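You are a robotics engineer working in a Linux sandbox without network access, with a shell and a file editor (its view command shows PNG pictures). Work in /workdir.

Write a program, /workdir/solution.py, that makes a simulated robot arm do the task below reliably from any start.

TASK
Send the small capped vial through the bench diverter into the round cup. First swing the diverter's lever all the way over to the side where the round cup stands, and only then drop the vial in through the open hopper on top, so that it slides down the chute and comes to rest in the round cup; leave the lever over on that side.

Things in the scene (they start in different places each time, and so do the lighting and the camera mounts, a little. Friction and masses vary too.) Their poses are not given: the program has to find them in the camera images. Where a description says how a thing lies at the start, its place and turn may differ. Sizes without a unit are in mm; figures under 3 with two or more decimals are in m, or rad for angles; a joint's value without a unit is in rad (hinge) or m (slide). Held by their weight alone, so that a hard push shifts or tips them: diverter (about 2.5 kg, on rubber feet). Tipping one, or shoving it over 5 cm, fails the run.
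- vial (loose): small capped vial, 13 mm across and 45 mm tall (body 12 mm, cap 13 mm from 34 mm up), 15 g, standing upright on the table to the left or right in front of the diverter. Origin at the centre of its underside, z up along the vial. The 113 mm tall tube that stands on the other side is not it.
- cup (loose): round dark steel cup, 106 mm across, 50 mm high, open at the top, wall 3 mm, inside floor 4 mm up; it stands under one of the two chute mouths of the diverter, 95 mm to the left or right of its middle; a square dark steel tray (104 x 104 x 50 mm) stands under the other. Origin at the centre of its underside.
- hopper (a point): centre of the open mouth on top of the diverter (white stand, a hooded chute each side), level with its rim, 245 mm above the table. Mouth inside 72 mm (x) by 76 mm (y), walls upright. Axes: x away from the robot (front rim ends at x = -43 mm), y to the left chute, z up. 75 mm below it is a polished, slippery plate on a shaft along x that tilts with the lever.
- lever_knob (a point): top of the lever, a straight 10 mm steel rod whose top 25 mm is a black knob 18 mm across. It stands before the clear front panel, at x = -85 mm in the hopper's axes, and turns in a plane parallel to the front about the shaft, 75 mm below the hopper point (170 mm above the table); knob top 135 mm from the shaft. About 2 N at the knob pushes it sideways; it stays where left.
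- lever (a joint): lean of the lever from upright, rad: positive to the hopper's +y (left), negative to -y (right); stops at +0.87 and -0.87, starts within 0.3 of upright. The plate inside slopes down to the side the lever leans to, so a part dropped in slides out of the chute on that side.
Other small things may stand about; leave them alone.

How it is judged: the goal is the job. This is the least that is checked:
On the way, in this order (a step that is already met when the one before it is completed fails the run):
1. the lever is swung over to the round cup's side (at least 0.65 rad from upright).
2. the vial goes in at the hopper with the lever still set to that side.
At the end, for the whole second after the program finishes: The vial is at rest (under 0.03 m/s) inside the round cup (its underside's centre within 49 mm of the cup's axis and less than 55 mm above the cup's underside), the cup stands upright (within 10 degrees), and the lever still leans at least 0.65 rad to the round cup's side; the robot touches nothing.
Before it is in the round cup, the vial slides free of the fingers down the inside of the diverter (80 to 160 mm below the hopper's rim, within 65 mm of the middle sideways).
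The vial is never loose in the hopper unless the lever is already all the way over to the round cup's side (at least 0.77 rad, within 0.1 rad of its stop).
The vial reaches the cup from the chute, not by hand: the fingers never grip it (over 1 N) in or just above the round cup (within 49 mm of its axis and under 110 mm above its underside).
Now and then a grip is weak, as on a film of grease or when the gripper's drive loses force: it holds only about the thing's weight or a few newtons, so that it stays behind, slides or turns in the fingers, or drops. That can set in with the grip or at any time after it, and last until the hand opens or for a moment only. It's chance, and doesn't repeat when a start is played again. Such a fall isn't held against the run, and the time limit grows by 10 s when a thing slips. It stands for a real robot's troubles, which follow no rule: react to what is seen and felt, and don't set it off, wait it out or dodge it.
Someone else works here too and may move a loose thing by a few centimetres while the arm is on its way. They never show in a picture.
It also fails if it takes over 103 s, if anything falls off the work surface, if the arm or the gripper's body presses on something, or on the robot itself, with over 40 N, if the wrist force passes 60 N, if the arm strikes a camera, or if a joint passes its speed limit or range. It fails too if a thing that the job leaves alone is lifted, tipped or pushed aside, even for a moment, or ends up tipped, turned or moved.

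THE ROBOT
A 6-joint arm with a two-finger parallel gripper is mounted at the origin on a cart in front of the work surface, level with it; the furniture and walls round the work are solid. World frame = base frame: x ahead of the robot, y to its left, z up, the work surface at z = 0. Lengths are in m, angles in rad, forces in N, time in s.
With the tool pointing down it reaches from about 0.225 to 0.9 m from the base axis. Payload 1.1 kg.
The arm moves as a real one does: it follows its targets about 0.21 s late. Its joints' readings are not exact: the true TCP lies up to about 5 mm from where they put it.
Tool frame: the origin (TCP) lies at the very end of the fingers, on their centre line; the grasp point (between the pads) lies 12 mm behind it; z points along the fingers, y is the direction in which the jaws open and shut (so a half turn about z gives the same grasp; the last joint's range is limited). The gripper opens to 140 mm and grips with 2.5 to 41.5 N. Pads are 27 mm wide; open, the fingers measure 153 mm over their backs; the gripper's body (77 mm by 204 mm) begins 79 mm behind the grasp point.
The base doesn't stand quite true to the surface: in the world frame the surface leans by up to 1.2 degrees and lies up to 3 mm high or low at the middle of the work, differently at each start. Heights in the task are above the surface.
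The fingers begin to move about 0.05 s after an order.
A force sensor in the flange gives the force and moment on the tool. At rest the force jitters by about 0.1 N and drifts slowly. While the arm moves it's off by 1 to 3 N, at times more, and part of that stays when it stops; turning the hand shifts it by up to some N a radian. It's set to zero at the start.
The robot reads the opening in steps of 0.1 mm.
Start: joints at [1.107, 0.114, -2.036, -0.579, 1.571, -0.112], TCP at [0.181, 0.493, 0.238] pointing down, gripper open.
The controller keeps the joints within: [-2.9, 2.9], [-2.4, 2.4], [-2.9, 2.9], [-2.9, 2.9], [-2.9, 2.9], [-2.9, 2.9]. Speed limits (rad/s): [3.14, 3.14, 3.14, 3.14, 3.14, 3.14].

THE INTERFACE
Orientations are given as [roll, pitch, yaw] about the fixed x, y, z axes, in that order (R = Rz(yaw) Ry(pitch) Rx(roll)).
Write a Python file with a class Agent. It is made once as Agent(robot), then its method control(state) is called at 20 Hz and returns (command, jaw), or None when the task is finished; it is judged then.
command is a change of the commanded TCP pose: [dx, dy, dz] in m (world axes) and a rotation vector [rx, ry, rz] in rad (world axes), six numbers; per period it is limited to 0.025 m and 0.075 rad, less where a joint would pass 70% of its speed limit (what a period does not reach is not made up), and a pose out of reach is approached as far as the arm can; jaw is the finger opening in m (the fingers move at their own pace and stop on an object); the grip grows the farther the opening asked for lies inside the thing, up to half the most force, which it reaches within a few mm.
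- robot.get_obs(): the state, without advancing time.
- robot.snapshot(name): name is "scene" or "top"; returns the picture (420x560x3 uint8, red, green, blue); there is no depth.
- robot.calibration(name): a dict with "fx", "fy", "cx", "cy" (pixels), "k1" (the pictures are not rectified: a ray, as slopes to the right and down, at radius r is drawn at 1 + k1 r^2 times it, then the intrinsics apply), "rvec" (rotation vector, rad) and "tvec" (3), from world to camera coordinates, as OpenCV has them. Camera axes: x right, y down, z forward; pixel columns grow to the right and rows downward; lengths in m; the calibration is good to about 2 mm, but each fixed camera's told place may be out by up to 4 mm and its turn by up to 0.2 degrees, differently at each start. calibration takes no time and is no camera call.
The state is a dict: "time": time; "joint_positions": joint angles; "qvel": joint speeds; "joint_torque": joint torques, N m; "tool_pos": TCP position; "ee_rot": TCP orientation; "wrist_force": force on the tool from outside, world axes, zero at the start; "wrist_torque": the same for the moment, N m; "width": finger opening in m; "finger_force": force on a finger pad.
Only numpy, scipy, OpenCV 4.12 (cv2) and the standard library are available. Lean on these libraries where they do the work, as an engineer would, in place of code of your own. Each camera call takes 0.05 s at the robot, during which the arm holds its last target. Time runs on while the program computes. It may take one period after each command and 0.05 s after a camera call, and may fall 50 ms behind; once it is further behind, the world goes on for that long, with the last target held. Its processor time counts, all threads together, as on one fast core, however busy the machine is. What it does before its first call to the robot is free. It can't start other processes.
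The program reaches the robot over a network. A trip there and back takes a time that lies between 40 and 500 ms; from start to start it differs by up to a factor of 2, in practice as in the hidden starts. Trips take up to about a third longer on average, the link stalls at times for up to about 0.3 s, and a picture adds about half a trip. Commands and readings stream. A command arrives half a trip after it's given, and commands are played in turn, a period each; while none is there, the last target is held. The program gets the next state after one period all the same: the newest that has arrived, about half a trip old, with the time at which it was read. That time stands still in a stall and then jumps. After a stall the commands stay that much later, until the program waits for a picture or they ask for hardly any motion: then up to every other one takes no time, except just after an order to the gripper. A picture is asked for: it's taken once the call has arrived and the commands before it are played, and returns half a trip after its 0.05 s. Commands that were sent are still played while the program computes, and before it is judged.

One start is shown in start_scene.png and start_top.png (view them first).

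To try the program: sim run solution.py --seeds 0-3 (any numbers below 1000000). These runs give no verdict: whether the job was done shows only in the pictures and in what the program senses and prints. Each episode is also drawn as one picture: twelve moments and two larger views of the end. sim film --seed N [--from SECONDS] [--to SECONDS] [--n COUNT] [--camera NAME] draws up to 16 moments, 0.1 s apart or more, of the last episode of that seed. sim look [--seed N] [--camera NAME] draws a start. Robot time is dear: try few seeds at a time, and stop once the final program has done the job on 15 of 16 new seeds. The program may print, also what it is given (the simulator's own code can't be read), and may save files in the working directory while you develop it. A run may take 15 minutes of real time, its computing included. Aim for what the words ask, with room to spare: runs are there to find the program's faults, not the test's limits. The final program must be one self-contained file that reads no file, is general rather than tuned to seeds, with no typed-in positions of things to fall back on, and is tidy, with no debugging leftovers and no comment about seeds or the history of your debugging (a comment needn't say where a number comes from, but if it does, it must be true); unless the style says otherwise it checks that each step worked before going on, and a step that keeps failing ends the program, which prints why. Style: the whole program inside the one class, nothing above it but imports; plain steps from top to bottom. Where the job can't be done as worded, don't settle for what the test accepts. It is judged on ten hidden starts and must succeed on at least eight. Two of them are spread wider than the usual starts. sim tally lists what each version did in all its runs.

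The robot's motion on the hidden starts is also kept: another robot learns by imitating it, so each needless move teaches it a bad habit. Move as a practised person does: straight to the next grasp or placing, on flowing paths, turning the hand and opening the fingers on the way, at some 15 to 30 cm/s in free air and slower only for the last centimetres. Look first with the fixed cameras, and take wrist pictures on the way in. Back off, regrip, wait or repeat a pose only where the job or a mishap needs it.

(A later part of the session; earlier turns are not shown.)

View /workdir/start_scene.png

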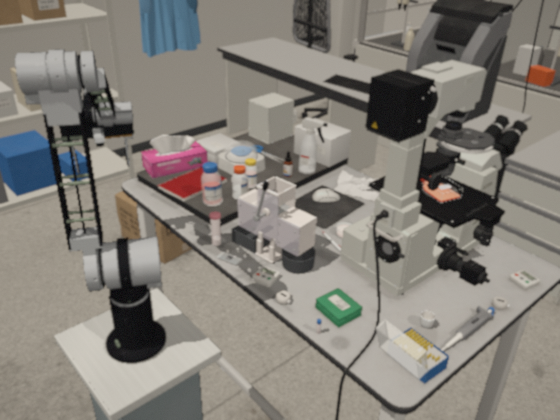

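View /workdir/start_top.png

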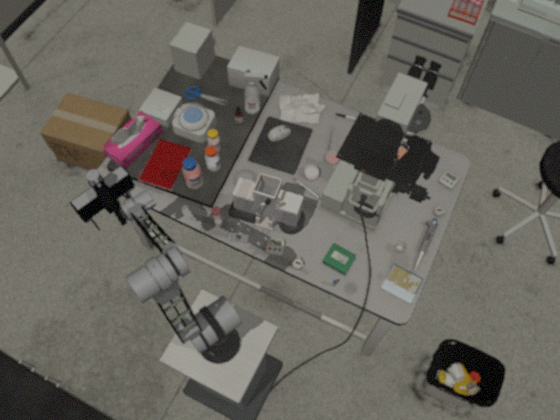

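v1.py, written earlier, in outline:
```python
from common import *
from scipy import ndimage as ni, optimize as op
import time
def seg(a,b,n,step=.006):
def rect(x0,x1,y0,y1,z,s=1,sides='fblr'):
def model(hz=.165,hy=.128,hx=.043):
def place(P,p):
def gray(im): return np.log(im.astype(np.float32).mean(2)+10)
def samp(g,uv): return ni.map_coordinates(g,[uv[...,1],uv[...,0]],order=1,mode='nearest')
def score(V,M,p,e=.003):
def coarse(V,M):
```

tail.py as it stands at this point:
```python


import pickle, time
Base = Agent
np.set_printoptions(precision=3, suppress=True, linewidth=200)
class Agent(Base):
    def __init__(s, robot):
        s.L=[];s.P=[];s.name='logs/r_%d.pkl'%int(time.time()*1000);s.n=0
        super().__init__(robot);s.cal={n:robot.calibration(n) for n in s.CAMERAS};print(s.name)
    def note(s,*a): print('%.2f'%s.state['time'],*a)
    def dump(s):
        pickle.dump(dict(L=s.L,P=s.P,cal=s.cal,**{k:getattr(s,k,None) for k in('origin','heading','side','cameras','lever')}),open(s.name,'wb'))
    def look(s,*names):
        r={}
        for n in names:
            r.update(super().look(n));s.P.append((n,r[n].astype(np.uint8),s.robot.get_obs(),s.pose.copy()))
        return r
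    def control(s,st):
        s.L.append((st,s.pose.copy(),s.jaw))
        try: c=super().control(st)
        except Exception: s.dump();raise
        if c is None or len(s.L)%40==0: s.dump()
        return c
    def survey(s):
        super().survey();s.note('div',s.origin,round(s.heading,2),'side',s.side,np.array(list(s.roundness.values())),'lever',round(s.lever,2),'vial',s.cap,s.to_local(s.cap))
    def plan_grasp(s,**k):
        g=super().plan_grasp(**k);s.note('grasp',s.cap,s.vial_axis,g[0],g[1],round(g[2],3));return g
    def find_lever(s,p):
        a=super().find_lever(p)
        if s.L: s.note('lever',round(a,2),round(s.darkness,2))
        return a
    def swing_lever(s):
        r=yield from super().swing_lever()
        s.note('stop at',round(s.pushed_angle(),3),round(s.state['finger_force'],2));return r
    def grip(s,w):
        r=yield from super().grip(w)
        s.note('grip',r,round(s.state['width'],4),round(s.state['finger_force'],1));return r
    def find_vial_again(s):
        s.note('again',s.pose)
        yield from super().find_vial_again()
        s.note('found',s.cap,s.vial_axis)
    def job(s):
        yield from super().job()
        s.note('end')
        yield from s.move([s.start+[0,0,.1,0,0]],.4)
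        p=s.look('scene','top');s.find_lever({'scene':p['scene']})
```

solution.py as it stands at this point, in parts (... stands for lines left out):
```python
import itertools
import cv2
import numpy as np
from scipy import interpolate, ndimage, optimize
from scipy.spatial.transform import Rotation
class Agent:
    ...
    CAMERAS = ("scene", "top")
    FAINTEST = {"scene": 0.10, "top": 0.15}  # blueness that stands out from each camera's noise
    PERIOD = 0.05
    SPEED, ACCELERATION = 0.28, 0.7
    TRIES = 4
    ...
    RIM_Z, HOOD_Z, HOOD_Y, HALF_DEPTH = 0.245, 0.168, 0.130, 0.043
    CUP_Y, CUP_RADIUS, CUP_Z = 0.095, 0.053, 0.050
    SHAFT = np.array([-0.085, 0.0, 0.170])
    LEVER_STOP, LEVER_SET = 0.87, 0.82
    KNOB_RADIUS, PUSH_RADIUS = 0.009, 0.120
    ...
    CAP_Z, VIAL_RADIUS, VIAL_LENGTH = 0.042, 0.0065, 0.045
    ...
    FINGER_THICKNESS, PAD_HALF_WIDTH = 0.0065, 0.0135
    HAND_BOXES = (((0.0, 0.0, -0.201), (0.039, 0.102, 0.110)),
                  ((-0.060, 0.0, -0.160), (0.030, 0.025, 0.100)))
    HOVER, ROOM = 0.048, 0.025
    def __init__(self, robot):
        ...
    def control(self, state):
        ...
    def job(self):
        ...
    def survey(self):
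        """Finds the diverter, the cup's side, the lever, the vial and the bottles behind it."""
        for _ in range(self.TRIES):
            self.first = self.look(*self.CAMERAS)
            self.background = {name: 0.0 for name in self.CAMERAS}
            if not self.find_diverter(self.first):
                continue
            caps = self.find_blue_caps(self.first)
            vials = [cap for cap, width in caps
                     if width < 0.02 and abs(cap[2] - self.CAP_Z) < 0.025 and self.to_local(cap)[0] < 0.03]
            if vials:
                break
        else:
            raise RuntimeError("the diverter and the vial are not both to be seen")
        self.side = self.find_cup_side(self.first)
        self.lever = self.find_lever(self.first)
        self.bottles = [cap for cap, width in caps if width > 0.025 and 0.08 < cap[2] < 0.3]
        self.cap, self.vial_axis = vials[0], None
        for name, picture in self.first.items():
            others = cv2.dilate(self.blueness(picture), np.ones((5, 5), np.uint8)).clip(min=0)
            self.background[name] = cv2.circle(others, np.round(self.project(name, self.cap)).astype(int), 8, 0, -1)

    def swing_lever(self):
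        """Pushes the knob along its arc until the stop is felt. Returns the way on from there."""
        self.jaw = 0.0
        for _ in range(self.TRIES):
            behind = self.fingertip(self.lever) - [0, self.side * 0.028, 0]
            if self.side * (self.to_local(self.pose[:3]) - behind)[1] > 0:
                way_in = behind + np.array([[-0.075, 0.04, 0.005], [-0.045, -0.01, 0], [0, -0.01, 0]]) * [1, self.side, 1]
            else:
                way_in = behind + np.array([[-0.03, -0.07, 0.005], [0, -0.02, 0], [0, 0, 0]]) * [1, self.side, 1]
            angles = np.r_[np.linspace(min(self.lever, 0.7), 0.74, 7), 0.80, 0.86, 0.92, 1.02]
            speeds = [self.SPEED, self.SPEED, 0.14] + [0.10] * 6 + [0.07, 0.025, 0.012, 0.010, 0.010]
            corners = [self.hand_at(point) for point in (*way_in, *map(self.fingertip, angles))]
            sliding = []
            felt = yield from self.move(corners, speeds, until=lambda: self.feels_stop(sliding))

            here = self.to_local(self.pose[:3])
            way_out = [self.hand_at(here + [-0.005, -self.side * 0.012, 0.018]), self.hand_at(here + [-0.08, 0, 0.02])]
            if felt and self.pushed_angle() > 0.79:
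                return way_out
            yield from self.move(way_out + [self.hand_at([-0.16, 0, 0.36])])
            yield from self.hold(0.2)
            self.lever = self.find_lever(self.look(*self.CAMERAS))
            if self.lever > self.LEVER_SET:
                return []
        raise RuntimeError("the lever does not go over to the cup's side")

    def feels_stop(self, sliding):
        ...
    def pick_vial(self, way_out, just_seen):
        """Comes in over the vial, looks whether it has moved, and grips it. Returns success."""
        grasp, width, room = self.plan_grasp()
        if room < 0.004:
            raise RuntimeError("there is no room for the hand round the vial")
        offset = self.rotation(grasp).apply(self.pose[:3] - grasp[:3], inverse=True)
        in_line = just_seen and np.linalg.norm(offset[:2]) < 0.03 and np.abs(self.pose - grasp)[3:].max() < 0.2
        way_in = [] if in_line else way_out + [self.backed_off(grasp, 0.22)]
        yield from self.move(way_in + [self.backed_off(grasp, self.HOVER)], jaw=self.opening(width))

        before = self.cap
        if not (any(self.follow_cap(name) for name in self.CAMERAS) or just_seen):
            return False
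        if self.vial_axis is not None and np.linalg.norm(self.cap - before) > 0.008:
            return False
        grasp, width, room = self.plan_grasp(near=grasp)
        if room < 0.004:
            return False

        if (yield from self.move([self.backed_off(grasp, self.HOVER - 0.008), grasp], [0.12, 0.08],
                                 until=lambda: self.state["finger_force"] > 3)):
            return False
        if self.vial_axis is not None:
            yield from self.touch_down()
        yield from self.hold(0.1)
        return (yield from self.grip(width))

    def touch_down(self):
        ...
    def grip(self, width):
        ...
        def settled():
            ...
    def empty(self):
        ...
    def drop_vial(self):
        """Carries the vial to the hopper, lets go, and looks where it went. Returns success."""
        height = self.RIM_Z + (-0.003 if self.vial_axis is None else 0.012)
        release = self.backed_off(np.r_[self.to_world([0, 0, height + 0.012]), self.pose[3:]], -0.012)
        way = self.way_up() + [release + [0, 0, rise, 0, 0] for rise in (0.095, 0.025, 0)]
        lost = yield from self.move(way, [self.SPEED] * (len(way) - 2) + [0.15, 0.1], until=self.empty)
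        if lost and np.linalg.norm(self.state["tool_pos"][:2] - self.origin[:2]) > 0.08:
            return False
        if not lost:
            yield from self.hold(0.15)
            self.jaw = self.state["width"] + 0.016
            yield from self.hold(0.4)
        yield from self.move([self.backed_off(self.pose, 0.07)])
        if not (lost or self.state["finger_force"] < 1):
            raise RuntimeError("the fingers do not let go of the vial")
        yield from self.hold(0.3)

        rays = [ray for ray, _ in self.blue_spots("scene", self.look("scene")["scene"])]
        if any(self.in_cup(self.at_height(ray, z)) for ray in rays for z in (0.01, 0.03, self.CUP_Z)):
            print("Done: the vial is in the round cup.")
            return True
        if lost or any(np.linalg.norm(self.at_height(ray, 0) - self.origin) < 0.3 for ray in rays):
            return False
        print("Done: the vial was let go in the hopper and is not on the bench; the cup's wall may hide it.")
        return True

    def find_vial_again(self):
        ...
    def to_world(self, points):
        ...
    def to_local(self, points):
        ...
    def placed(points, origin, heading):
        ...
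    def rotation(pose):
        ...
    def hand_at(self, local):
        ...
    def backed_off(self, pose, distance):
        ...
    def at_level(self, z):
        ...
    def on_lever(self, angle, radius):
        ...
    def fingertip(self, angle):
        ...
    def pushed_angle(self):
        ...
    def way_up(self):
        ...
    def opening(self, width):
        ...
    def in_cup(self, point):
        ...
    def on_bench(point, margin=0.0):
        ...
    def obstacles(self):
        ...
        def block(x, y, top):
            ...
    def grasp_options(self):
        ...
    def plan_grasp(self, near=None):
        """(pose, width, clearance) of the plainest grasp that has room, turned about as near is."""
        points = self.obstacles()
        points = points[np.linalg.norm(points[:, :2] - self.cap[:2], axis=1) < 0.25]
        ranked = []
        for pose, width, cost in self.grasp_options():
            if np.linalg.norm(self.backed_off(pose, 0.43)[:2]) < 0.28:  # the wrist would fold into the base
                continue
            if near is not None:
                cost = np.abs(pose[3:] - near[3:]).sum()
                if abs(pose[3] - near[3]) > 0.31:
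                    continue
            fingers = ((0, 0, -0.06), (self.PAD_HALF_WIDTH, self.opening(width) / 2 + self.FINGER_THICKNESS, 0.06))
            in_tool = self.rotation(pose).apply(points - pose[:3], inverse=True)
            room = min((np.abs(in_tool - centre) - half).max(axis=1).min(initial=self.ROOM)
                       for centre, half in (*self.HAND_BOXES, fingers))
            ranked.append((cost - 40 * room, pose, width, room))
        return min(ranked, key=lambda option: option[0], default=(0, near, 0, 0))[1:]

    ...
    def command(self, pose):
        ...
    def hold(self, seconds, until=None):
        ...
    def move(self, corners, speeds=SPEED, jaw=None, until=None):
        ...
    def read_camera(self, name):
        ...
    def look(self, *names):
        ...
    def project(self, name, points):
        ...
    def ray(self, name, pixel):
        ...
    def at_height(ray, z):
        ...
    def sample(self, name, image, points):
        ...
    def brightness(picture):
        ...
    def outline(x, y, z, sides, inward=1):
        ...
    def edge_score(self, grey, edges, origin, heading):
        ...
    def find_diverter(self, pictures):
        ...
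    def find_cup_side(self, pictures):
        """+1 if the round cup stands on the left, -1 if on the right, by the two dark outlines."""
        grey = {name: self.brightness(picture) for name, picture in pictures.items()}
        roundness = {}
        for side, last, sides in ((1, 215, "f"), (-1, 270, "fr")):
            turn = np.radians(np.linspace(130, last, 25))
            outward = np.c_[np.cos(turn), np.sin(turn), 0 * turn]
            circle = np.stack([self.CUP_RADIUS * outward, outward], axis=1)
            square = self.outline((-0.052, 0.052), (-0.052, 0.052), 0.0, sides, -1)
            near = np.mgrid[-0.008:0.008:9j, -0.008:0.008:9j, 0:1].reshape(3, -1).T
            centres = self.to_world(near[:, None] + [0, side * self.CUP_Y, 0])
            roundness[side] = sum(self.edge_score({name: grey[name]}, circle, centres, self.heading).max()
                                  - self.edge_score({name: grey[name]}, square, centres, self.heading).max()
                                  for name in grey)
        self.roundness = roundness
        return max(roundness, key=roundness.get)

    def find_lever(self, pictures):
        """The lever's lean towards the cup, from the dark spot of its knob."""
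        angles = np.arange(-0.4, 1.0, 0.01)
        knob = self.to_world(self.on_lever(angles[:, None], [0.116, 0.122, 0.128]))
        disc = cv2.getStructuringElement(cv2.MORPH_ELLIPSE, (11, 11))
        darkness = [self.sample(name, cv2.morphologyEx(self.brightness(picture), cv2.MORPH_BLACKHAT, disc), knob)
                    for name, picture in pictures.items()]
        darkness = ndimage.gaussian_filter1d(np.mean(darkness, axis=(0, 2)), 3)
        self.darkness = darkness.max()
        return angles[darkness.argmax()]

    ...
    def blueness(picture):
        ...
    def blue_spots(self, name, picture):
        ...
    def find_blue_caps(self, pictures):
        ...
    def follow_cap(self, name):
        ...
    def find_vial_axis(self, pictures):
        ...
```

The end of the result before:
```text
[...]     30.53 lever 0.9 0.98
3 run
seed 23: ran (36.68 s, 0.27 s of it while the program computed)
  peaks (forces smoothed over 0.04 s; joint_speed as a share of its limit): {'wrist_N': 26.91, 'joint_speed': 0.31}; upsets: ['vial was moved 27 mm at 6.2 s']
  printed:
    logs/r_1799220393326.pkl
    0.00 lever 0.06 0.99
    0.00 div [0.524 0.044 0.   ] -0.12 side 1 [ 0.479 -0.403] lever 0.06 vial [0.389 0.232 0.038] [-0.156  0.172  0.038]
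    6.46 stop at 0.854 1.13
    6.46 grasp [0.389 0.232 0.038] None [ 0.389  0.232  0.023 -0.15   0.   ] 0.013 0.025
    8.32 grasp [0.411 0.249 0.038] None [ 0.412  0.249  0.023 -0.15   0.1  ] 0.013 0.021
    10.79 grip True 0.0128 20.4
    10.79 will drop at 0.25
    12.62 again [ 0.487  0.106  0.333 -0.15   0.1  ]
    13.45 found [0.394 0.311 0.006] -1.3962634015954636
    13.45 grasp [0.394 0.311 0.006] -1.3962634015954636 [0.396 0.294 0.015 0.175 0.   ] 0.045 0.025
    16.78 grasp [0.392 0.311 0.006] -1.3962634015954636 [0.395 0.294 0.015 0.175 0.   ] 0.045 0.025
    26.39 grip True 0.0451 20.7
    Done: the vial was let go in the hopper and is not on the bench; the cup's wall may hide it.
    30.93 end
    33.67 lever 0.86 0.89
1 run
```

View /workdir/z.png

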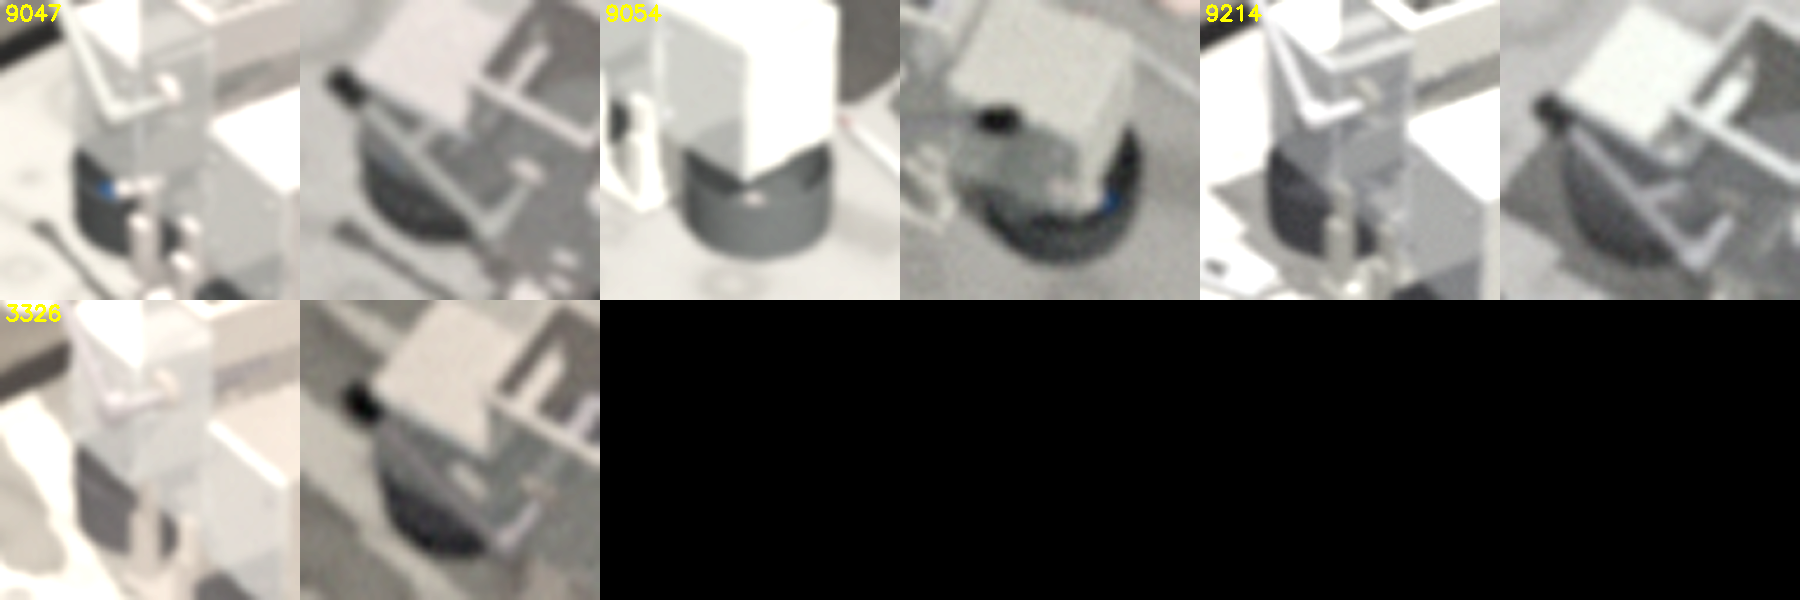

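```bash
cd /workdir; python3 - <<'E'
from v1 import *
t=[]
for f in sorted(glob.glob('logs/*'))[4:20]:
  d=pickle.load(open(f,'rb'));S=[x for x in d['P'] if x[0]=='scene'][-2:]
  uv=proj(d['cal']['scene'],place(np.array([0,d['side']*.095,.035]),np.r_[d['origin'],d['heading']]))
  c=[cv2.getRectSubPix(x[1],(44,44),tuple(uv)) for x in S];df=cv2.absdiff(*[cv2.GaussianBlur(x,(0,0),.8) for x in c])
  rel=[s['time'] for s,p,j in d['L'] if s['finger_force']>10]
  print(f[-8:-4],[round(x[2]['time']-(rel[-1] if rel else 0),2) for x in S],df.max())
  t.append(cv2.resize(cv2.hconcat(c+[cv2.multiply(df,(6,6,6,0))]),None,fx=3.5,fy=3.5,interpolation=cv2.INTER_CUBIC))
cv2.imwrite('z.png',cv2.vconcat([cv2.hconcat(t[i:i+4]) for i in range(0,16,4)])[...,::-1])
E
```

View /workdir/z.png

```text
0789 [41.36, 45.41] 3
0795 [1.69, 3.47] 2
0802 [1.89, 2.9] 2
0817 [1.64, 3.43] 2
6919 [39.8, 43.67] 3
7249 [1.68, 3.56] 2
7369 [1.49, 2.84] 2
2584 [1.51, 2.72] 2
1854 [1.56, 2.33] 4
1857 [1.45, 2.43] 13
0054 [1.42, 2.34] 5
0060 [1.46, 2.28] 9
0063 [1.52, 2.37] 7
0193 [1.64, 2.72] 2
2982 [1.62, 2.49] 6
4474 [5.33, 6.18] 6
```

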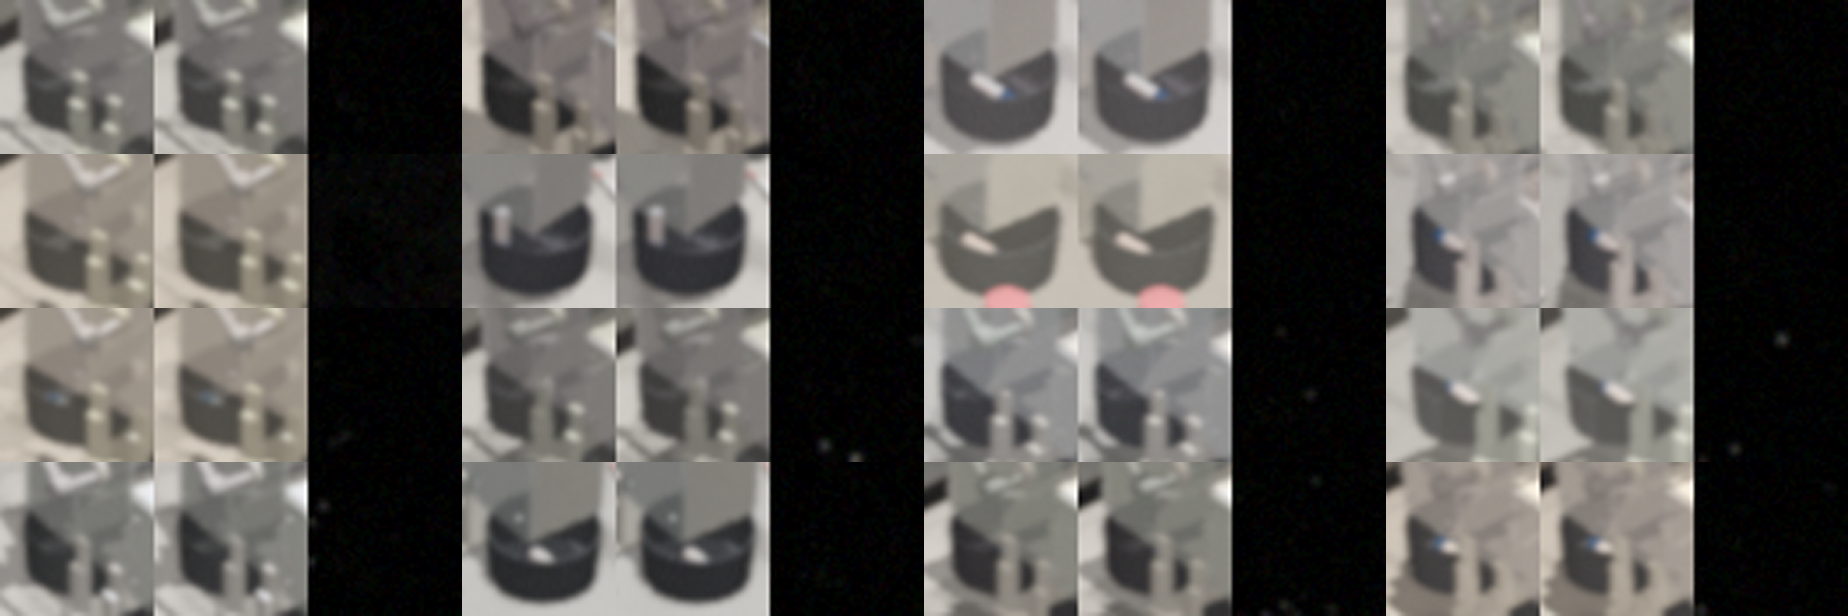

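```bash
cd /workdir; python3 - <<'E'
s=open('solution.py').read()
s=s.replace("        self.roundness = roundness\n","").replace("        self.darkness = darkness.max()\n","")
a=s.index("        if not lost:\n");b=s.index("        rays = [ray for ray")
s=s[:a]+'''        if not lost:
            yield from self.hold(0.15)
            held = self.state["width"]
            self.jaw = held + 0.016
            yield from self.hold(2.0, until=lambda: self.state["width"] > held + 0.005)
            if self.state["width"] < held + 0.005:
                raise RuntimeError("the fingers do not let go of the vial")
        yield from self.move([self.backed_off(self.pose, 0.07)])
        yield from self.hold(0.5)

'''+s[b:]
a=s.index("            if self.side * (self.to_local(self.pose[:3]) - behind)");b=s.index("            angles = np.r_")
s=s[:a]+'''            if self.side * (self.to_local(self.pose[:3]) - behind)[1] > 0:
                offsets = [[-0.075, 0.04, 0.005], [-0.045, -0.01, 0], [0, -0.01, 0]]  # round the knob's front
            else:
                offsets = [[-0.03, -0.07, 0.005], [0, -0.02, 0], [0, 0, 0]]
            way_in = behind + np.multiply(offsets, [1, self.side, 1])
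'''+s[b:]
s=s.replace('''            way_out = [self.hand_at(here + [-0.005, -self.side * 0.012, 0.018]), self.hand_at(here + [-0.08, 0, 0.02])]
''','''            way_out = [self.hand_at(here + step) for step in ([-0.005, -self.side * 0.012, 0.018], [-0.08, 0, 0.02])]
''')
s=s.replace('''        """Comes in over the vial, looks whether it has moved, and grips it. Returns success."""''','''        """Comes in over the vial, looks whether it has moved, and grips it. Returns success.

        If the vial was just seen, it does not matter if the hand then hides it.
        """''')
s=s.replace('''        self.cap, self.vial_axis = vials[0], None
''','''        self.cap, self.vial_axis = vials[0], None  # a standing vial has no axis in the table's plane
        # From here on, whatever else is blue is background.
''')
s=s.replace('''        """(pose, width, clearance) of the plainest grasp that has room, turned about as near is."""''','''        """(pose, width, clearance) of the plainest grasp with room, or of the one most like near."""''')
open('solution.py','w').write(s)
t=open('tail.py').read()
t=t.replace("np.array(list(s.roundness.values())),","").replace(",round(s.darkness,2)","").replace("[s.start+[0,0,.1,0,0]]","[s.start+[0,0,.14,0,0],s.start]").replace("        p=s.look('scene','top');s.find","        yield from s.hold(.4)\n        p=s.look('scene','top');s.find")
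open('tail.py','w').write(t)
E
cat solution.py; awk 'length>120' solution.py
```

```text
import itertools

import cv2
import numpy as np
from scipy import interpolate, ndimage, optimize
from scipy.spatial.transform import Rotation


class Agent:
    """Swings the diverter's lever to the round cup, then drops the vial into the hopper.

    A hand pose is (x, y, z, yaw, lean): the TCP, the hand's turn about the vertical, and its
    lean about the jaw axis (positive: body back towards the robot). The diverter's frame has
    the hopper's axes and its origin on the table. The steps are generators of commands.
    """

    CAMERAS = ("scene", "top")
    FAINTEST = {"scene": 0.10, "top": 0.15}  # blueness that stands out from each camera's noise
    PERIOD = 0.05
    SPEED, ACCELERATION = 0.28, 0.7
    TRIES = 4

    # The diverter, in its own frame.
    RIM_Z, HOOD_Z, HOOD_Y, HALF_DEPTH = 0.245, 0.168, 0.130, 0.043
    CUP_Y, CUP_RADIUS, CUP_Z = 0.095, 0.053, 0.050
    SHAFT = np.array([-0.085, 0.0, 0.170])
    LEVER_STOP, LEVER_SET = 0.87, 0.82
    KNOB_RADIUS, PUSH_RADIUS = 0.009, 0.120

    # The vial: the height at which its cap is seen when it stands, and its size.
    CAP_Z, VIAL_RADIUS, VIAL_LENGTH = 0.042, 0.0065, 0.045

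    # The hand. The boxes (centre, half size; tool frame) are its body and its side bracket,
    # both drawn out backwards to cover the way in.
    FINGER_THICKNESS, PAD_HALF_WIDTH = 0.0065, 0.0135
    HAND_BOXES = (((0.0, 0.0, -0.201), (0.039, 0.102, 0.110)),
                  ((-0.060, 0.0, -0.160), (0.030, 0.025, 0.100)))
    HOVER, ROOM = 0.048, 0.025

    def __init__(self, robot):
        self.robot = robot
        self.cameras = {name: self.read_camera(name) for name in self.CAMERAS}
        self.state = robot.get_obs()
        self.start = self.pose = np.r_[self.state["tool_pos"], self.state["ee_rot"][2], 0.0]
        self.jaw = self.state["width"]
        self.steps = self.job()

    def control(self, state):
        self.state = state
        try:
            return next(self.steps, None)
        except RuntimeError as reason:
            print("Giving up:", reason)
            return None

    # ------------------------------------------------------------------ the job

    def job(self):
        self.survey()
        way_out = yield from self.swing_lever()
        for attempt in range(self.TRIES):
            if (yield from self.pick_vial(way_out, just_seen=attempt > 0)) and (yield from self.drop_vial()):
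                return
            yield from self.find_vial_again()
            way_out = self.way_up()
        raise RuntimeError(f"the vial did not reach the cup in {self.TRIES} tries")

    def survey(self):
        """Finds the diverter, the cup's side, the lever, the vial and the bottles behind it."""
        for _ in range(self.TRIES):
            self.first = self.look(*self.CAMERAS)
            self.background = {name: 0.0 for name in self.CAMERAS}
            if not self.find_diverter(self.first):
                continue
            caps = self.find_blue_caps(self.first)
            vials = [cap for cap, width in caps
                     if width < 0.02 and abs(cap[2] - self.CAP_Z) < 0.025 and self.to_local(cap)[0] < 0.03]
            if vials:
                break
        else:
            raise RuntimeError("the diverter and the vial are not both to be seen")
        self.side = self.find_cup_side(self.first)
        self.lever = self.find_lever(self.first)
        self.bottles = [cap for cap, width in caps if width > 0.025 and 0.08 < cap[2] < 0.3]
        self.cap, self.vial_axis = vials[0], None  # a standing vial has no axis in the table's plane
        # From here on, whatever else is blue is background.
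        for name, picture in self.first.items():
            others = cv2.dilate(self.blueness(picture), np.ones((5, 5), np.uint8)).clip(min=0)
            self.background[name] = cv2.circle(others, np.round(self.project(name, self.cap)).astype(int), 8, 0, -1)

    def swing_lever(self):
        """Pushes the knob along its arc until the stop is felt. Returns the way on from there."""
        self.jaw = 0.0
        for _ in range(self.TRIES):
            behind = self.fingertip(self.lever) - [0, self.side * 0.028, 0]
            if self.side * (self.to_local(self.pose[:3]) - behind)[1] > 0:
                offsets = [[-0.075, 0.04, 0.005], [-0.045, -0.01, 0], [0, -0.01, 0]]  # round the knob's front
            else:
                offsets = [[-0.03, -0.07, 0.005], [0, -0.02, 0], [0, 0, 0]]
            way_in = behind + np.multiply(offsets, [1, self.side, 1])
            angles = np.r_[np.linspace(min(self.lever, 0.7), 0.74, 7), 0.80, 0.86, 0.92, 1.02]
            speeds = [self.SPEED, self.SPEED, 0.14] + [0.10] * 6 + [0.07, 0.025, 0.012, 0.010, 0.010]
            corners = [self.hand_at(point) for point in (*way_in, *map(self.fingertip, angles))]
            sliding = []
            felt = yield from self.move(corners, speeds, until=lambda: self.feels_stop(sliding))

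            here = self.to_local(self.pose[:3])
            way_out = [self.hand_at(here + step) for step in ([-0.005, -self.side * 0.012, 0.018], [-0.08, 0, 0.02])]
            if felt and self.pushed_angle() > 0.79:
                return way_out
            yield from self.move(way_out + [self.hand_at([-0.16, 0, 0.36])])
            yield from self.hold(0.2)
            self.lever = self.find_lever(self.look(*self.CAMERAS))
            if self.lever > self.LEVER_SET:
                return []
        raise RuntimeError("the lever does not go over to the cup's side")

    def feels_stop(self, sliding):
        """Whether the push has grown well past the sliding forces, which it gathers."""
        force = self.state["finger_force"]
        if force > 0.2:
            sliding.append(force)
        return force > 5 or (len(sliding) > 4 and self.pushed_angle() > 0.7 and force > 1.5 * np.median(sliding))

    def pick_vial(self, way_out, just_seen):
        """Comes in over the vial, looks whether it has moved, and grips it. Returns success.

        If the vial was just seen, it does not matter if the hand then hides it.
        """
        grasp, width, room = self.plan_grasp()
        if room < 0.004:
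            raise RuntimeError("there is no room for the hand round the vial")
        offset = self.rotation(grasp).apply(self.pose[:3] - grasp[:3], inverse=True)
        in_line = just_seen and np.linalg.norm(offset[:2]) < 0.03 and np.abs(self.pose - grasp)[3:].max() < 0.2
        way_in = [] if in_line else way_out + [self.backed_off(grasp, 0.22)]
        yield from self.move(way_in + [self.backed_off(grasp, self.HOVER)], jaw=self.opening(width))

        before = self.cap
        if not (any(self.follow_cap(name) for name in self.CAMERAS) or just_seen):
            return False
        if self.vial_axis is not None and np.linalg.norm(self.cap - before) > 0.008:
            return False
        grasp, width, room = self.plan_grasp(near=grasp)
        if room < 0.004:
            return False

        if (yield from self.move([self.backed_off(grasp, self.HOVER - 0.008), grasp], [0.12, 0.08],
                                 until=lambda: self.state["finger_force"] > 3)):
            return False
        if self.vial_axis is not None:
            yield from self.touch_down()
        yield from self.hold(0.1)
        return (yield from self.grip(width))

    def touch_down(self):
        """Lowers the fingertips on to what the vial lies on, then just clears it.

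        The arm is stiff and its readings are late, so the target stays close under the last reading.
        """
        lowest = self.pose[2] - 0.026
        for _ in range(round(10 / self.PERIOD)):
            height = self.state["tool_pos"][2]
            if self.state["finger_force"] > 0.4 or height < lowest:
                break
            yield self.command(self.at_level(min(self.pose[2], max(self.pose[2] - 0.0005, height - 0.003))))
        yield self.command(self.at_level(self.state["tool_pos"][2] + 0.0005))
        yield from self.hold(1.5, until=lambda: self.state["finger_force"] < 0.2)

    def grip(self, width):
        """Shuts the fingers, afresh if the grip feels weak. Returns whether they hold the vial."""
        def settled():
            return self.empty() or (self.state["finger_force"] > 10 and self.state["width"] < width + 0.01)

        self.jaw = 0.0
        yield from self.hold(1.5, until=settled)
        if not settled():
            self.jaw = width + 0.016
            yield from self.hold(1.0, until=lambda: self.state["width"] > width + 0.012)
            self.jaw = 0.0
            yield from self.hold(1.5, until=settled)
        return not self.empty()

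    def empty(self):
        return self.state["width"] < self.VIAL_RADIUS

    def drop_vial(self):
        """Carries the vial to the hopper, lets go, and looks where it went. Returns success."""
        height = self.RIM_Z + (-0.003 if self.vial_axis is None else 0.012)
        release = self.backed_off(np.r_[self.to_world([0, 0, height + 0.012]), self.pose[3:]], -0.012)
        way = self.way_up() + [release + [0, 0, rise, 0, 0] for rise in (0.095, 0.025, 0)]
        lost = yield from self.move(way, [self.SPEED] * (len(way) - 2) + [0.15, 0.1], until=self.empty)
        if lost and np.linalg.norm(self.state["tool_pos"][:2] - self.origin[:2]) > 0.08:
            return False
        if not lost:
            yield from self.hold(0.15)
            held = self.state["width"]
            self.jaw = held + 0.016
            yield from self.hold(2.0, until=lambda: self.state["width"] > held + 0.005)
            if self.state["width"] < held + 0.005:
                raise RuntimeError("the fingers do not let go of the vial")
        yield from self.move([self.backed_off(self.pose, 0.07)])
        yield from self.hold(0.5)

        rays = [ray for ray, _ in self.blue_spots("scene", self.look("scene")["scene"])]
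        if any(self.in_cup(self.at_height(ray, z)) for ray in rays for z in (0.01, 0.03, self.CUP_Z)):
            print("Done: the vial is in the round cup.")
            return True
        if lost or any(np.linalg.norm(self.at_height(ray, 0) - self.origin) < 0.3 for ray in rays):
            return False
        print("Done: the vial was let go in the hopper and is not on the bench; the cup's wall may hide it.")
        return True

    def find_vial_again(self):
        """After a mishap: looks from just above, then with the arm out of the way."""
        self.jaw = max(self.jaw, self.opening(2 * self.VIAL_RADIUS))
        yield from self.hold(0.3)
        if self.pose[2] < 0.1:
            yield from self.move([self.backed_off(self.pose, 0.11 - self.pose[2])])
        for attempt in range(self.TRIES):
            if attempt == 1:
                yield from self.move([*self.way_up(), self.start + [0, 0, 0.08, 0, 0]])
            yield from self.hold(0.5)
            pictures = self.look(*self.CAMERAS)
            caps = [cap for cap, width in self.find_blue_caps(pictures) if width < 0.02 and -0.02 < cap[2] < 0.26]
            if caps:
                break
        else:
            raise RuntimeError("the vial is nowhere to be seen")
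        x, y, z = np.abs(self.to_local(caps[0]))
        if x < self.CUP_RADIUS and y < self.CUP_Y + self.CUP_RADIUS and z < self.HOOD_Z - 0.01:
            raise RuntimeError("the vial is in or under the diverter, out of the hand's reach")
        shift = caps[0] - self.cap
        standing = self.vial_axis is None and abs(shift[2]) < 0.015 and np.linalg.norm(shift) < 0.06
        self.cap = caps[0]
        self.vial_axis = None if standing else self.find_vial_axis(pictures)

    # ------------------------------------------------------------------ planning

    def to_world(self, points):
        return self.placed(points, self.origin, self.heading)

    def to_local(self, points):
        return self.placed(points - self.origin, 0.0, -self.heading)

    @staticmethod
    def placed(points, origin, heading):
        c, s = np.cos(heading), np.sin(heading)
        return np.asarray(points) @ np.array([[c, s, 0], [-s, c, 0], [0, 0, 1]]) + origin

    @staticmethod
    def rotation(pose):
        return Rotation.from_euler("xyz", [np.pi, -pose[4], pose[3]])

    def hand_at(self, local):
        """The upright hand, square to the diverter, at a point of the diverter's frame."""
        return np.r_[self.to_world(local), self.heading, 0.0]

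    def backed_off(self, pose, distance):
        return np.r_[pose[:3] - self.rotation(pose).apply([0, 0, distance]), pose[3:]]

    def at_level(self, z):
        return np.r_[self.pose[:2], z, self.pose[3:]]

    def on_lever(self, angle, radius):
        """Points of the lever's axis when it leans by angle towards the cup."""
        angle, radius = np.broadcast_arrays(angle, radius)
        return self.SHAFT + np.stack([0 * angle, self.side * radius * np.sin(angle), radius * np.cos(angle)], -1)

    def fingertip(self, angle):
        """Where the TCP is when the back of the shut fingers has pushed the knob to angle."""
        behind = [0, -self.side * np.cos(angle), np.sin(angle)]
        contact = self.on_lever(angle, self.PUSH_RADIUS) + self.KNOB_RADIUS * np.array(behind)
        return contact - [0, self.side * self.FINGER_THICKNESS, 0]

    def pushed_angle(self):
        """The lever's lean if the fingers touch the knob where they are now."""
        _, y, z = self.to_local(self.state["tool_pos"]) - self.SHAFT
        return np.arctan2(self.side * y + self.FINGER_THICKNESS, z) + self.KNOB_RADIUS / self.PUSH_RADIUS

    def way_up(self):
        """Corners that draw the hand back along its fingers, then lift it above everything."""
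        drawn_back = self.backed_off(self.pose, max(0.19 - self.pose[2], 0.01))
        above = np.r_[drawn_back[:2], max(0.33, drawn_back[2] + 0.01), drawn_back[3:]]
        return [drawn_back, above] if self.pose[2] < 0.3 else []

    def opening(self, width):
        return width + (0.034 if self.vial_axis is None else 0.028)

    def in_cup(self, point):
        return np.linalg.norm(self.to_local(point)[:2] - [0, self.side * self.CUP_Y]) < self.CUP_RADIUS + 0.005

    @staticmethod
    def on_bench(point, margin=0.0):
        """Whether a point is over the part of the bench that the job takes place on."""
        return 0.28 - margin < point[0] < 0.8 + margin and abs(point[1]) < 0.55 + margin

    def obstacles(self):
        """Points on the diverter, its lever and the bottles."""
        def block(x, y, top):
            return np.mgrid[-x:x:5j, -y:y:int(y / 0.008) * 1j, 0.02:top:int(top / 0.025) * 1j].reshape(3, -1).T

        rod = self.on_lever(self.LEVER_STOP, np.linspace(-0.01, 0.14, 12)) - [self.KNOB_RADIUS, 0, 0]
        points = [self.to_world(part) for part in (
            rod, block(self.HALF_DEPTH, 0.045, self.RIM_Z), block(self.HALF_DEPTH, self.HOOD_Y, self.HOOD_Z),
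            block(self.CUP_RADIUS, self.CUP_Y + self.CUP_RADIUS, self.CUP_Z))]
        for cap in self.bottles:
            turn, z = np.mgrid[0:2 * np.pi:17j, 0.02:cap[2]:8j].reshape(2, -1)
< truncated lines 308-321 >
        for quarter, skew, lean in itertools.product(range(-4, 5), (-0.2, 0, 0.2), (0, 0.15, 0.3, 0.45)):
            yaw, by_ends = self.vial_axis + quarter * np.pi / 2 + skew, quarter % 2
            if abs(yaw - bearing) < 1.7 and not (by_ends and skew):
                tip = middle + self.placed([0.02, 0, self.PAD_HALF_WIDTH], 0.0, yaw) * np.sin(lean)
                width = self.VIAL_LENGTH if by_ends else 2 * self.VIAL_RADIUS
                yield np.r_[tip, yaw, lean], width, lean + abs(skew) + 0.3 * by_ends + 0.05 * abs(yaw)

    def plan_grasp(self, near=None):
        """(pose, width, clearance) of the plainest grasp with room, or of the one most like near."""
        points = self.obstacles()
        points = points[np.linalg.norm(points[:, :2] - self.cap[:2], axis=1) < 0.25]
        ranked = []
        for pose, width, cost in self.grasp_options():
            if np.linalg.norm(self.backed_off(pose, 0.43)[:2]) < 0.28:  # the wrist would fold into the base
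                continue
            if near is not None:
                cost = np.abs(pose[3:] - near[3:]).sum()
                if abs(pose[3] - near[3]) > 0.31:
                    continue
            fingers = ((0, 0, -0.06), (self.PAD_HALF_WIDTH, self.opening(width) / 2 + self.FINGER_THICKNESS, 0.06))
            in_tool = self.rotation(pose).apply(points - pose[:3], inverse=True)
            room = min((np.abs(in_tool - centre) - half).max(axis=1).min(initial=self.ROOM)
                       for centre, half in (*self.HAND_BOXES, fingers))
            ranked.append((cost - 40 * room, pose, width, room))
        return min(ranked, key=lambda option: option[0], default=(0, near, 0, 0))[1:]

    # ------------------------------------------------------------------ motion

    def command(self, pose):
        turn = (self.rotation(pose) * self.rotation(self.pose).inv()).as_rotvec()
        step = np.r_[pose[:3] - self.pose[:3], turn]
        self.pose = pose
        return step, self.jaw

    def hold(self, seconds, until=None):
        for _ in range(round(seconds / self.PERIOD)):
            if until and until():
                return
            yield self.command(self.pose)

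    def move(self, corners, speeds=SPEED, jaw=None, until=None):
        """Follows a rounded path along corners, no faster than each corner's speed.

        The jaw is set a third of the way along. Returns True if until() stopped the move.
        """
        speeds = np.broadcast_to(speeds, len(corners))
        polygon = np.c_[np.vstack([self.pose, *corners]), np.r_[speeds[0], speeds]]
        degree = min(2, len(corners))
        knots = np.r_[[0] * degree, np.linspace(0, 1, len(polygon) - degree + 1), [1] * degree]
        path = interpolate.BSpline(knots, polygon, degree)(np.linspace(0, 1, 300))
        path, limit = path[:, :5], path[:, 5]
        chords = np.diff(path, axis=0) * [1, 1, 1, 0.2, 0.2]
        lengths = np.linalg.norm(chords, axis=1) + 1e-9
        bend = np.linalg.norm(np.diff(chords / lengths[:, None], axis=0), axis=1) / lengths[1:]
        square = np.minimum(limit ** 2, np.r_[0, self.ACCELERATION / (bend + 1e-9), 0])
        gain = 2 * self.ACCELERATION * np.r_[0, np.cumsum(lengths)]
        square = np.minimum(np.minimum.accumulate(square - gain) + gain,
                            np.minimum.accumulate((square + gain)[::-1])[::-1] - gain)
        speed = np.sqrt(np.maximum(square, 1e-8))
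        times = np.r_[0, np.cumsum(2 * lengths / (speed[1:] + speed[:-1]))]
        ticks = np.linspace(0, times[-1], int(times[-1] / self.PERIOD) + 2)[1:]
        for tick, pose in zip(ticks, interpolate.interp1d(times, path, axis=0)(ticks)):
            if until and until():
                return True
            if jaw is not None and tick > times[-1] / 3:
                self.jaw = jaw
            yield self.command(pose)
        return False

    # ------------------------------------------------------------------ cameras

    def read_camera(self, name):
        told = self.robot.calibration(name)
        return {"matrix": np.array([[told["fx"], 0, told["cx"]], [0, told["fy"], told["cy"]], [0, 0, 1]]),
                "distortion": np.array([told["k1"], 0, 0, 0]),
                "rotation": Rotation.from_rotvec(told["rvec"]).as_matrix(),
                "shift": np.array(told["tvec"], float)}

    def look(self, *names):
        return {name: self.robot.snapshot(name).astype(np.float32) for name in names}

    def project(self, name, points):
        camera = self.cameras[name]
        seen = points @ camera["rotation"].T + camera["shift"]
        slope = seen[..., :2] / seen[..., 2:]
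        slope = slope * (1 + camera["distortion"][0] * (slope ** 2).sum(-1, keepdims=True))
        return slope * np.diag(camera["matrix"])[:2] + camera["matrix"][:2, 2]

    def ray(self, name, pixel):
        camera = self.cameras[name]
        slope = cv2.undistortPoints(np.array([[pixel]], float), camera["matrix"], camera["distortion"])
        direction = np.r_[slope.ravel(), 1] @ camera["rotation"]
        return -camera["shift"] @ camera["rotation"], direction / np.linalg.norm(direction)

    @staticmethod
    def at_height(ray, z):
        start, along = ray
        return start + along * (z - start[2]) / along[2]

    def sample(self, name, image, points):
        pixels = self.project(name, points)
        return ndimage.map_coordinates(image, [pixels[..., 1], pixels[..., 0]], order=1, mode="nearest")

    @staticmethod
    def brightness(picture):
        return np.log(picture.mean(axis=2) + 10)

    # ------------------------------------------------------------------ seeing

    @staticmethod
    def outline(x, y, z, sides, inward=1):
        """Rows of (point, direction to the brighter side) along the sides of a level rectangle."""
        ends = {"f": ((x[0], y[0]), (x[0], y[1]), (1, 0)), "b": ((x[1], y[0]), (x[1], y[1]), (-1, 0)),
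                "r": ((x[0], y[0]), (x[1], y[0]), (0, 1)), "l": ((x[0], y[1]), (x[1], y[1]), (0, -1))}
        return np.array([[(*point, z), (inward * normal[0], inward * normal[1], 0)]
                         for a, b, normal in map(ends.get, sides) for point in np.linspace(a, b, 16)[2:-2]])

    def edge_score(self, grey, edges, origin, heading):
        """From -1 to 1: how well the pictures show these edges of a thing at this pose."""
        bright, dark = (self.placed(edges[:, 0] + step * edges[:, 1], origin, heading) for step in (0.003, -0.003))
        steps = [self.sample(name, grey[name], bright) - self.sample(name, grey[name], dark) for name in grey]
        return np.tanh(np.array(steps) / 0.15).mean(axis=(0, -1))

    def find_diverter(self, pictures):
        """Matches the bright edges of the rim and the hoods: all over the bench, then finely.

        Each camera is then shifted so that both agree on the place. Returns success.
        """
        grey = {name: self.brightness(picture) for name, picture in pictures.items()}
        depth = (-self.HALF_DEPTH, self.HALF_DEPTH)
        edges = np.vstack([self.outline(depth, (-0.045, 0.045), self.RIM_Z, "fblr"),
                           self.outline((-0.035, 0.035), (-0.037, 0.037), self.RIM_Z, "fblr", -1),
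                           self.outline(depth, (-self.HOOD_Y, -0.044), self.HOOD_Z, "fbr"),
                           self.outline(depth, (0.06, self.HOOD_Y), self.HOOD_Z, "fl")])
        cell, half = 0.004, 36
        x, y = np.mgrid[0.2:0.92:cell, -0.44:0.48:cell]
        slopes = {}
        for z in (self.RIM_Z, self.HOOD_Z):
            slopes[z] = np.zeros((*x.shape, 2), np.float32)
            for name in grey:
                slope = np.dstack(np.gradient(self.sample(name, grey[name], np.dstack([x, y, 0 * x + z]))))
                slopes[z] += slope / (np.linalg.norm(slope, axis=2, keepdims=True) + 0.05)
        matches = []
        for heading in np.linspace(-0.6, 0.6, 21):
            match = 0
            for z in slopes:
                turned = self.placed(edges[edges[:, 0, 2] == z], 0.0, heading)[..., :2]
                template = np.zeros((2 * half + 1, 2 * half + 1, 2), np.float32)
                np.add.at(template, tuple(half + np.round(turned[:, 0].T / cell).astype(int)), turned[:, 1])
                match = match + cv2.matchTemplate(slopes[z], template, cv2.TM_CCORR)
            i, j = np.unravel_index(match.argmax(), match.shape)
            matches.append((match[i, j], x[i + half, j + half], y[i + half, j + half], heading))
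        rough = np.array(max(matches)[1:])

        fits = {}
        for name in grey:
            view = {name: grey[name]}
            near = np.mgrid[-0.018:0.018:13j, -0.018:0.018:13j, 0:1].reshape(3, -1).T
            start = rough + near[self.edge_score(view, edges, near[:, None] + rough * [1, 1, 0], rough[2]).argmax()]
            fit = optimize.minimize(
                lambda p: -self.edge_score(view, edges, p * [1, 1, 0], p[2]), start,
                method="Nelder-Mead", options={"initial_simplex": start + np.eye(4, 3) * [0.003, 0.003, 0.04],
                                               "xatol": 3e-4, "fatol": 1e-3})
            fits[name] = fit.x
            if -fit.fun < 0.25:
                return False
        agreed = np.mean(list(fits.values()), axis=0)
        for name, fit in fits.items():
            self.cameras[name]["shift"] += self.cameras[name]["rotation"] @ np.r_[fit[:2] - agreed[:2], 0]
        self.origin, self.heading = np.r_[agreed[:2], 0], agreed[2]
        return True

    def find_cup_side(self, pictures):
        """+1 if the round cup stands on the left, -1 if on the right, by the two dark outlines."""
        grey = {name: self.brightness(picture) for name, picture in pictures.items()}
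        roundness = {}
        for side, last, sides in ((1, 215, "f"), (-1, 270, "fr")):
            turn = np.radians(np.linspace(130, last, 25))
            outward = np.c_[np.cos(turn), np.sin(turn), 0 * turn]
            circle = np.stack([self.CUP_RADIUS * outward, outward], axis=1)
            square = self.outline((-0.052, 0.052), (-0.052, 0.052), 0.0, sides, -1)
            near = np.mgrid[-0.008:0.008:9j, -0.008:0.008:9j, 0:1].reshape(3, -1).T
            centres = self.to_world(near[:, None] + [0, side * self.CUP_Y, 0])
            roundness[side] = sum(self.edge_score({name: grey[name]}, circle, centres, self.heading).max()
                                  - self.edge_score({name: grey[name]}, square, centres, self.heading).max()
                                  for name in grey)
        return max(roundness, key=roundness.get)

    def find_lever(self, pictures):
        """The lever's lean towards the cup, from the dark spot of its knob."""
        angles = np.arange(-0.4, 1.0, 0.01)
        knob = self.to_world(self.on_lever(angles[:, None], [0.116, 0.122, 0.128]))
        disc = cv2.getStructuringElement(cv2.MORPH_ELLIPSE, (11, 11))
        darkness = [self.sample(name, cv2.morphologyEx(self.brightness(picture), cv2.MORPH_BLACKHAT, disc), knob)
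                    for name, picture in pictures.items()]
        darkness = ndimage.gaussian_filter1d(np.mean(darkness, axis=(0, 2)), 3)
        return angles[darkness.argmax()]

    @staticmethod
    def blueness(picture):
        """How much bluer each pixel is than both grey and its surroundings."""
        picture = cv2.GaussianBlur(picture, (0, 0), 0.8)
        middle = picture[130:330:4, 180:380:4].reshape(-1, 3) + 1
        red, green, blue = cv2.split(picture / np.median(middle / middle.mean(axis=1, keepdims=True), axis=0))
        blue = (blue - (red + green) / 2) / ((red + green + blue) / 3 + 30)
        return blue - cv2.medianBlur(np.clip(200 * blue, 0, 255).astype(np.uint8), 25) / 200

    def blue_spots(self, name, picture):
        """(ray, angular width) of each blue patch over the bench but the background's, bluest first."""
        blue = self.blueness(picture) - self.background[name]
        peaks = np.argwhere((blue == cv2.dilate(blue, np.ones((7, 7), np.uint8))) & (blue > self.FAINTEST[name]))
        spots = []
        for row, column in sorted(peaks, key=lambda peak: -blue[tuple(peak)]):
            if not self.on_bench(self.at_height(self.ray(name, (column, row)), 0.1), margin=0.15):
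                continue
            top, left = max(row - 14, 0), max(column - 14, 0)
            excess = blue[top:row + 15, left:column + 15] / blue[row, column] - 0.55
            labels, _ = ndimage.label(excess > 0)
            weight = excess * (labels == labels[row - top, column - left])
            if weight.max() <= excess[row - top, column - left]:
                down, across = ndimage.center_of_mass(weight)
                width = np.sqrt(np.count_nonzero(weight)) / self.cameras[name]["matrix"][0, 0]
                spots.append((self.ray(name, (left + across, top + down)), width))
        return spots

    def find_blue_caps(self, pictures):
        """(place, width) of the blue things over the bench that both cameras see, bluest first."""
        caps = []
        spots = [self.blue_spots(name, pictures[name]) for name in self.CAMERAS]
        for ((a, along_a), width_a), ((b, along_b), width_b) in itertools.product(*spots):
            cosine = along_a @ along_b
            ranges = np.linalg.solve([[1, -cosine], [cosine, -1]], [(b - a) @ along_a, (b - a) @ along_b])
            ends = np.array([a + ranges[0] * along_a, b + ranges[1] * along_b])
            gap, place, widths = np.linalg.norm(ends[0] - ends[1]), ends.mean(axis=0), ranges * [width_a, width_b]
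            if gap < 0.012 and widths.max() < 2 * widths.min() and self.on_bench(place):
                caps.append((place, widths.mean()))
        return caps

    def follow_cap(self, name):
        """Takes one picture and shifts the vial's place as its cap has shifted. Returns success."""
        for ray, width in self.blue_spots(name, self.look(name)[name]):
            place = self.at_height(ray, self.cap[2])
            if np.linalg.norm(place - self.cap) < 0.07 and width * np.linalg.norm(place - ray[0]) < 0.02:
                self.cap = place
                return True
        return False

    def find_vial_axis(self, pictures):
        """The direction from a lying vial's cap to its foot: a stripe that was not there at first."""
        angles = np.linspace(-np.pi, np.pi, 72, endpoint=False)
        strip = np.array([[(along, across, 0) for along in np.linspace(0.012, 0.034, 6)]
                          for across in (-0.015, 0, 0.015)])
        points = np.array([self.placed(strip, self.cap, angle) for angle in angles])
        stripe = 0
        for name, picture in pictures.items():
            change = self.brightness(picture) - self.brightness(self.first[name])
            left, centre, right = self.sample(name, change, points).transpose(1, 0, 2)
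            stripe = stripe + (centre - np.maximum(left, right)).mean(axis=1)
        return angles[ndimage.gaussian_filter1d(stripe, 1.5, mode="wrap").argmax()]
```

```bash
cd /workdir; python3 - <<'E'
s=open('solution.py').read()
s=s.replace('''        self.jaw = max(self.jaw, self.opening(2 * self.VIAL_RADIUS))
        yield from self.hold(0.3)
        if self.pose[2] < 0.1:
            yield from self.move([self.backed_off(self.pose, 0.11 - self.pose[2])])
''','''        if self.pose[2] < 0.1:
            yield from self.move([self.backed_off(self.pose, 0.14 - self.pose[2])])
        self.jaw = self.opening(2 * self.VIAL_RADIUS)
''')
open('solution.py','w').write(s)
E
sim run solution.py --seeds 100-107
```

```text
seed 100: ran (17.35 s, 0.21 s of it while the program computed)
  peaks (forces smoothed over 0.04 s; joint_speed as a share of its limit): {'wrist_N': 13.02, 'joint_speed': 0.65}
  printed:
    Done: the vial was let go in the hopper and is not on the bench; the cup's wall may hide it.
seed 101: ran (20.29 s, 0.2 s of it while the program computed)
  peaks (forces smoothed over 0.04 s; joint_speed as a share of its limit): {'wrist_N': 14.61, 'joint_speed': 0.28}
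  printed:
    Done: the vial was let go in the hopper and is not on the bench; the cup's wall may hide it.
seed 102: ran (18.98 s, 0.24 s of it while the program computed)
  peaks (forces smoothed over 0.04 s; joint_speed as a share of its limit): {'wrist_N': 12.62, 'joint_speed': 0.28}; upsets: ['vial was moved 26 mm at 8.7 s']
  printed:
    Done: the vial was let go in the hopper and is not on the bench; the cup's wall may hide it.
seed 103: ran (20.29 s, 0.2 s of it while the program computed)
  peaks (forces smoothed over 0.04 s; joint_speed as a share of its limit): {'wrist_N': 15.91, 'joint_speed': 0.37}; upsets: ['vial was moved 18 mm at 9.9 s']
  printed:
    Done: the vial is in the round cup.
seed 104: ran (18.02 s, 0.18 s of it while the program computed)
  peaks (forces smoothed over 0.04 s; joint_speed as a share of its limit): {'wrist_N': 16.42, 'joint_speed': 0.33}
  printed:
    Done: the vial is in the round cup.
seed 105: ran (18.02 s, 0.19 s of it while the program computed)
  peaks (forces smoothed over 0.04 s; joint_speed as a share of its limit): {'wrist_N': 12.09, 'joint_speed': 0.31}; upsets: ['vial was moved 29 mm at 8.7 s']
  printed:
    Done: the vial was let go in the hopper and is not on the bench; the cup's wall may hide it.
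seed 106: stopped at 12.22 s: the force at the wrist passed 60 N (12.22 s, 0.17 s of it while the program computed)
  peaks (forces smoothed over 0.04 s; joint_speed as a share of its limit): {'wrist_N': 61.07, 'joint_speed': 0.21}
seed 107: ran (19.56 s, 0.18 s of it while the program computed)
  peaks (forces smoothed over 0.04 s; joint_speed as a share of its limit): {'wrist_N': 13.94, 'joint_speed': 0.25}
  printed:
    Done: the vial is in the round cup.
seed 100 drawn, picture: /workdir/pics/film_66_100.png
seed 101 drawn, picture: /workdir/pics/film_66_101.png
seed 102 drawn, picture: /workdir/pics/film_66_102.png
seed 103 drawn, picture: /workdir/pics/film_66_103.png
seed 104 drawn, picture: /workdir/pics/film_66_104.png
seed 105 drawn, picture: /workdir/pics/film_66_105.png
seed 106 drawn, picture: /workdir/pics/film_66_106.png
seed 107 drawn, picture: /workdir/pics/film_66_107.png
8 run
```

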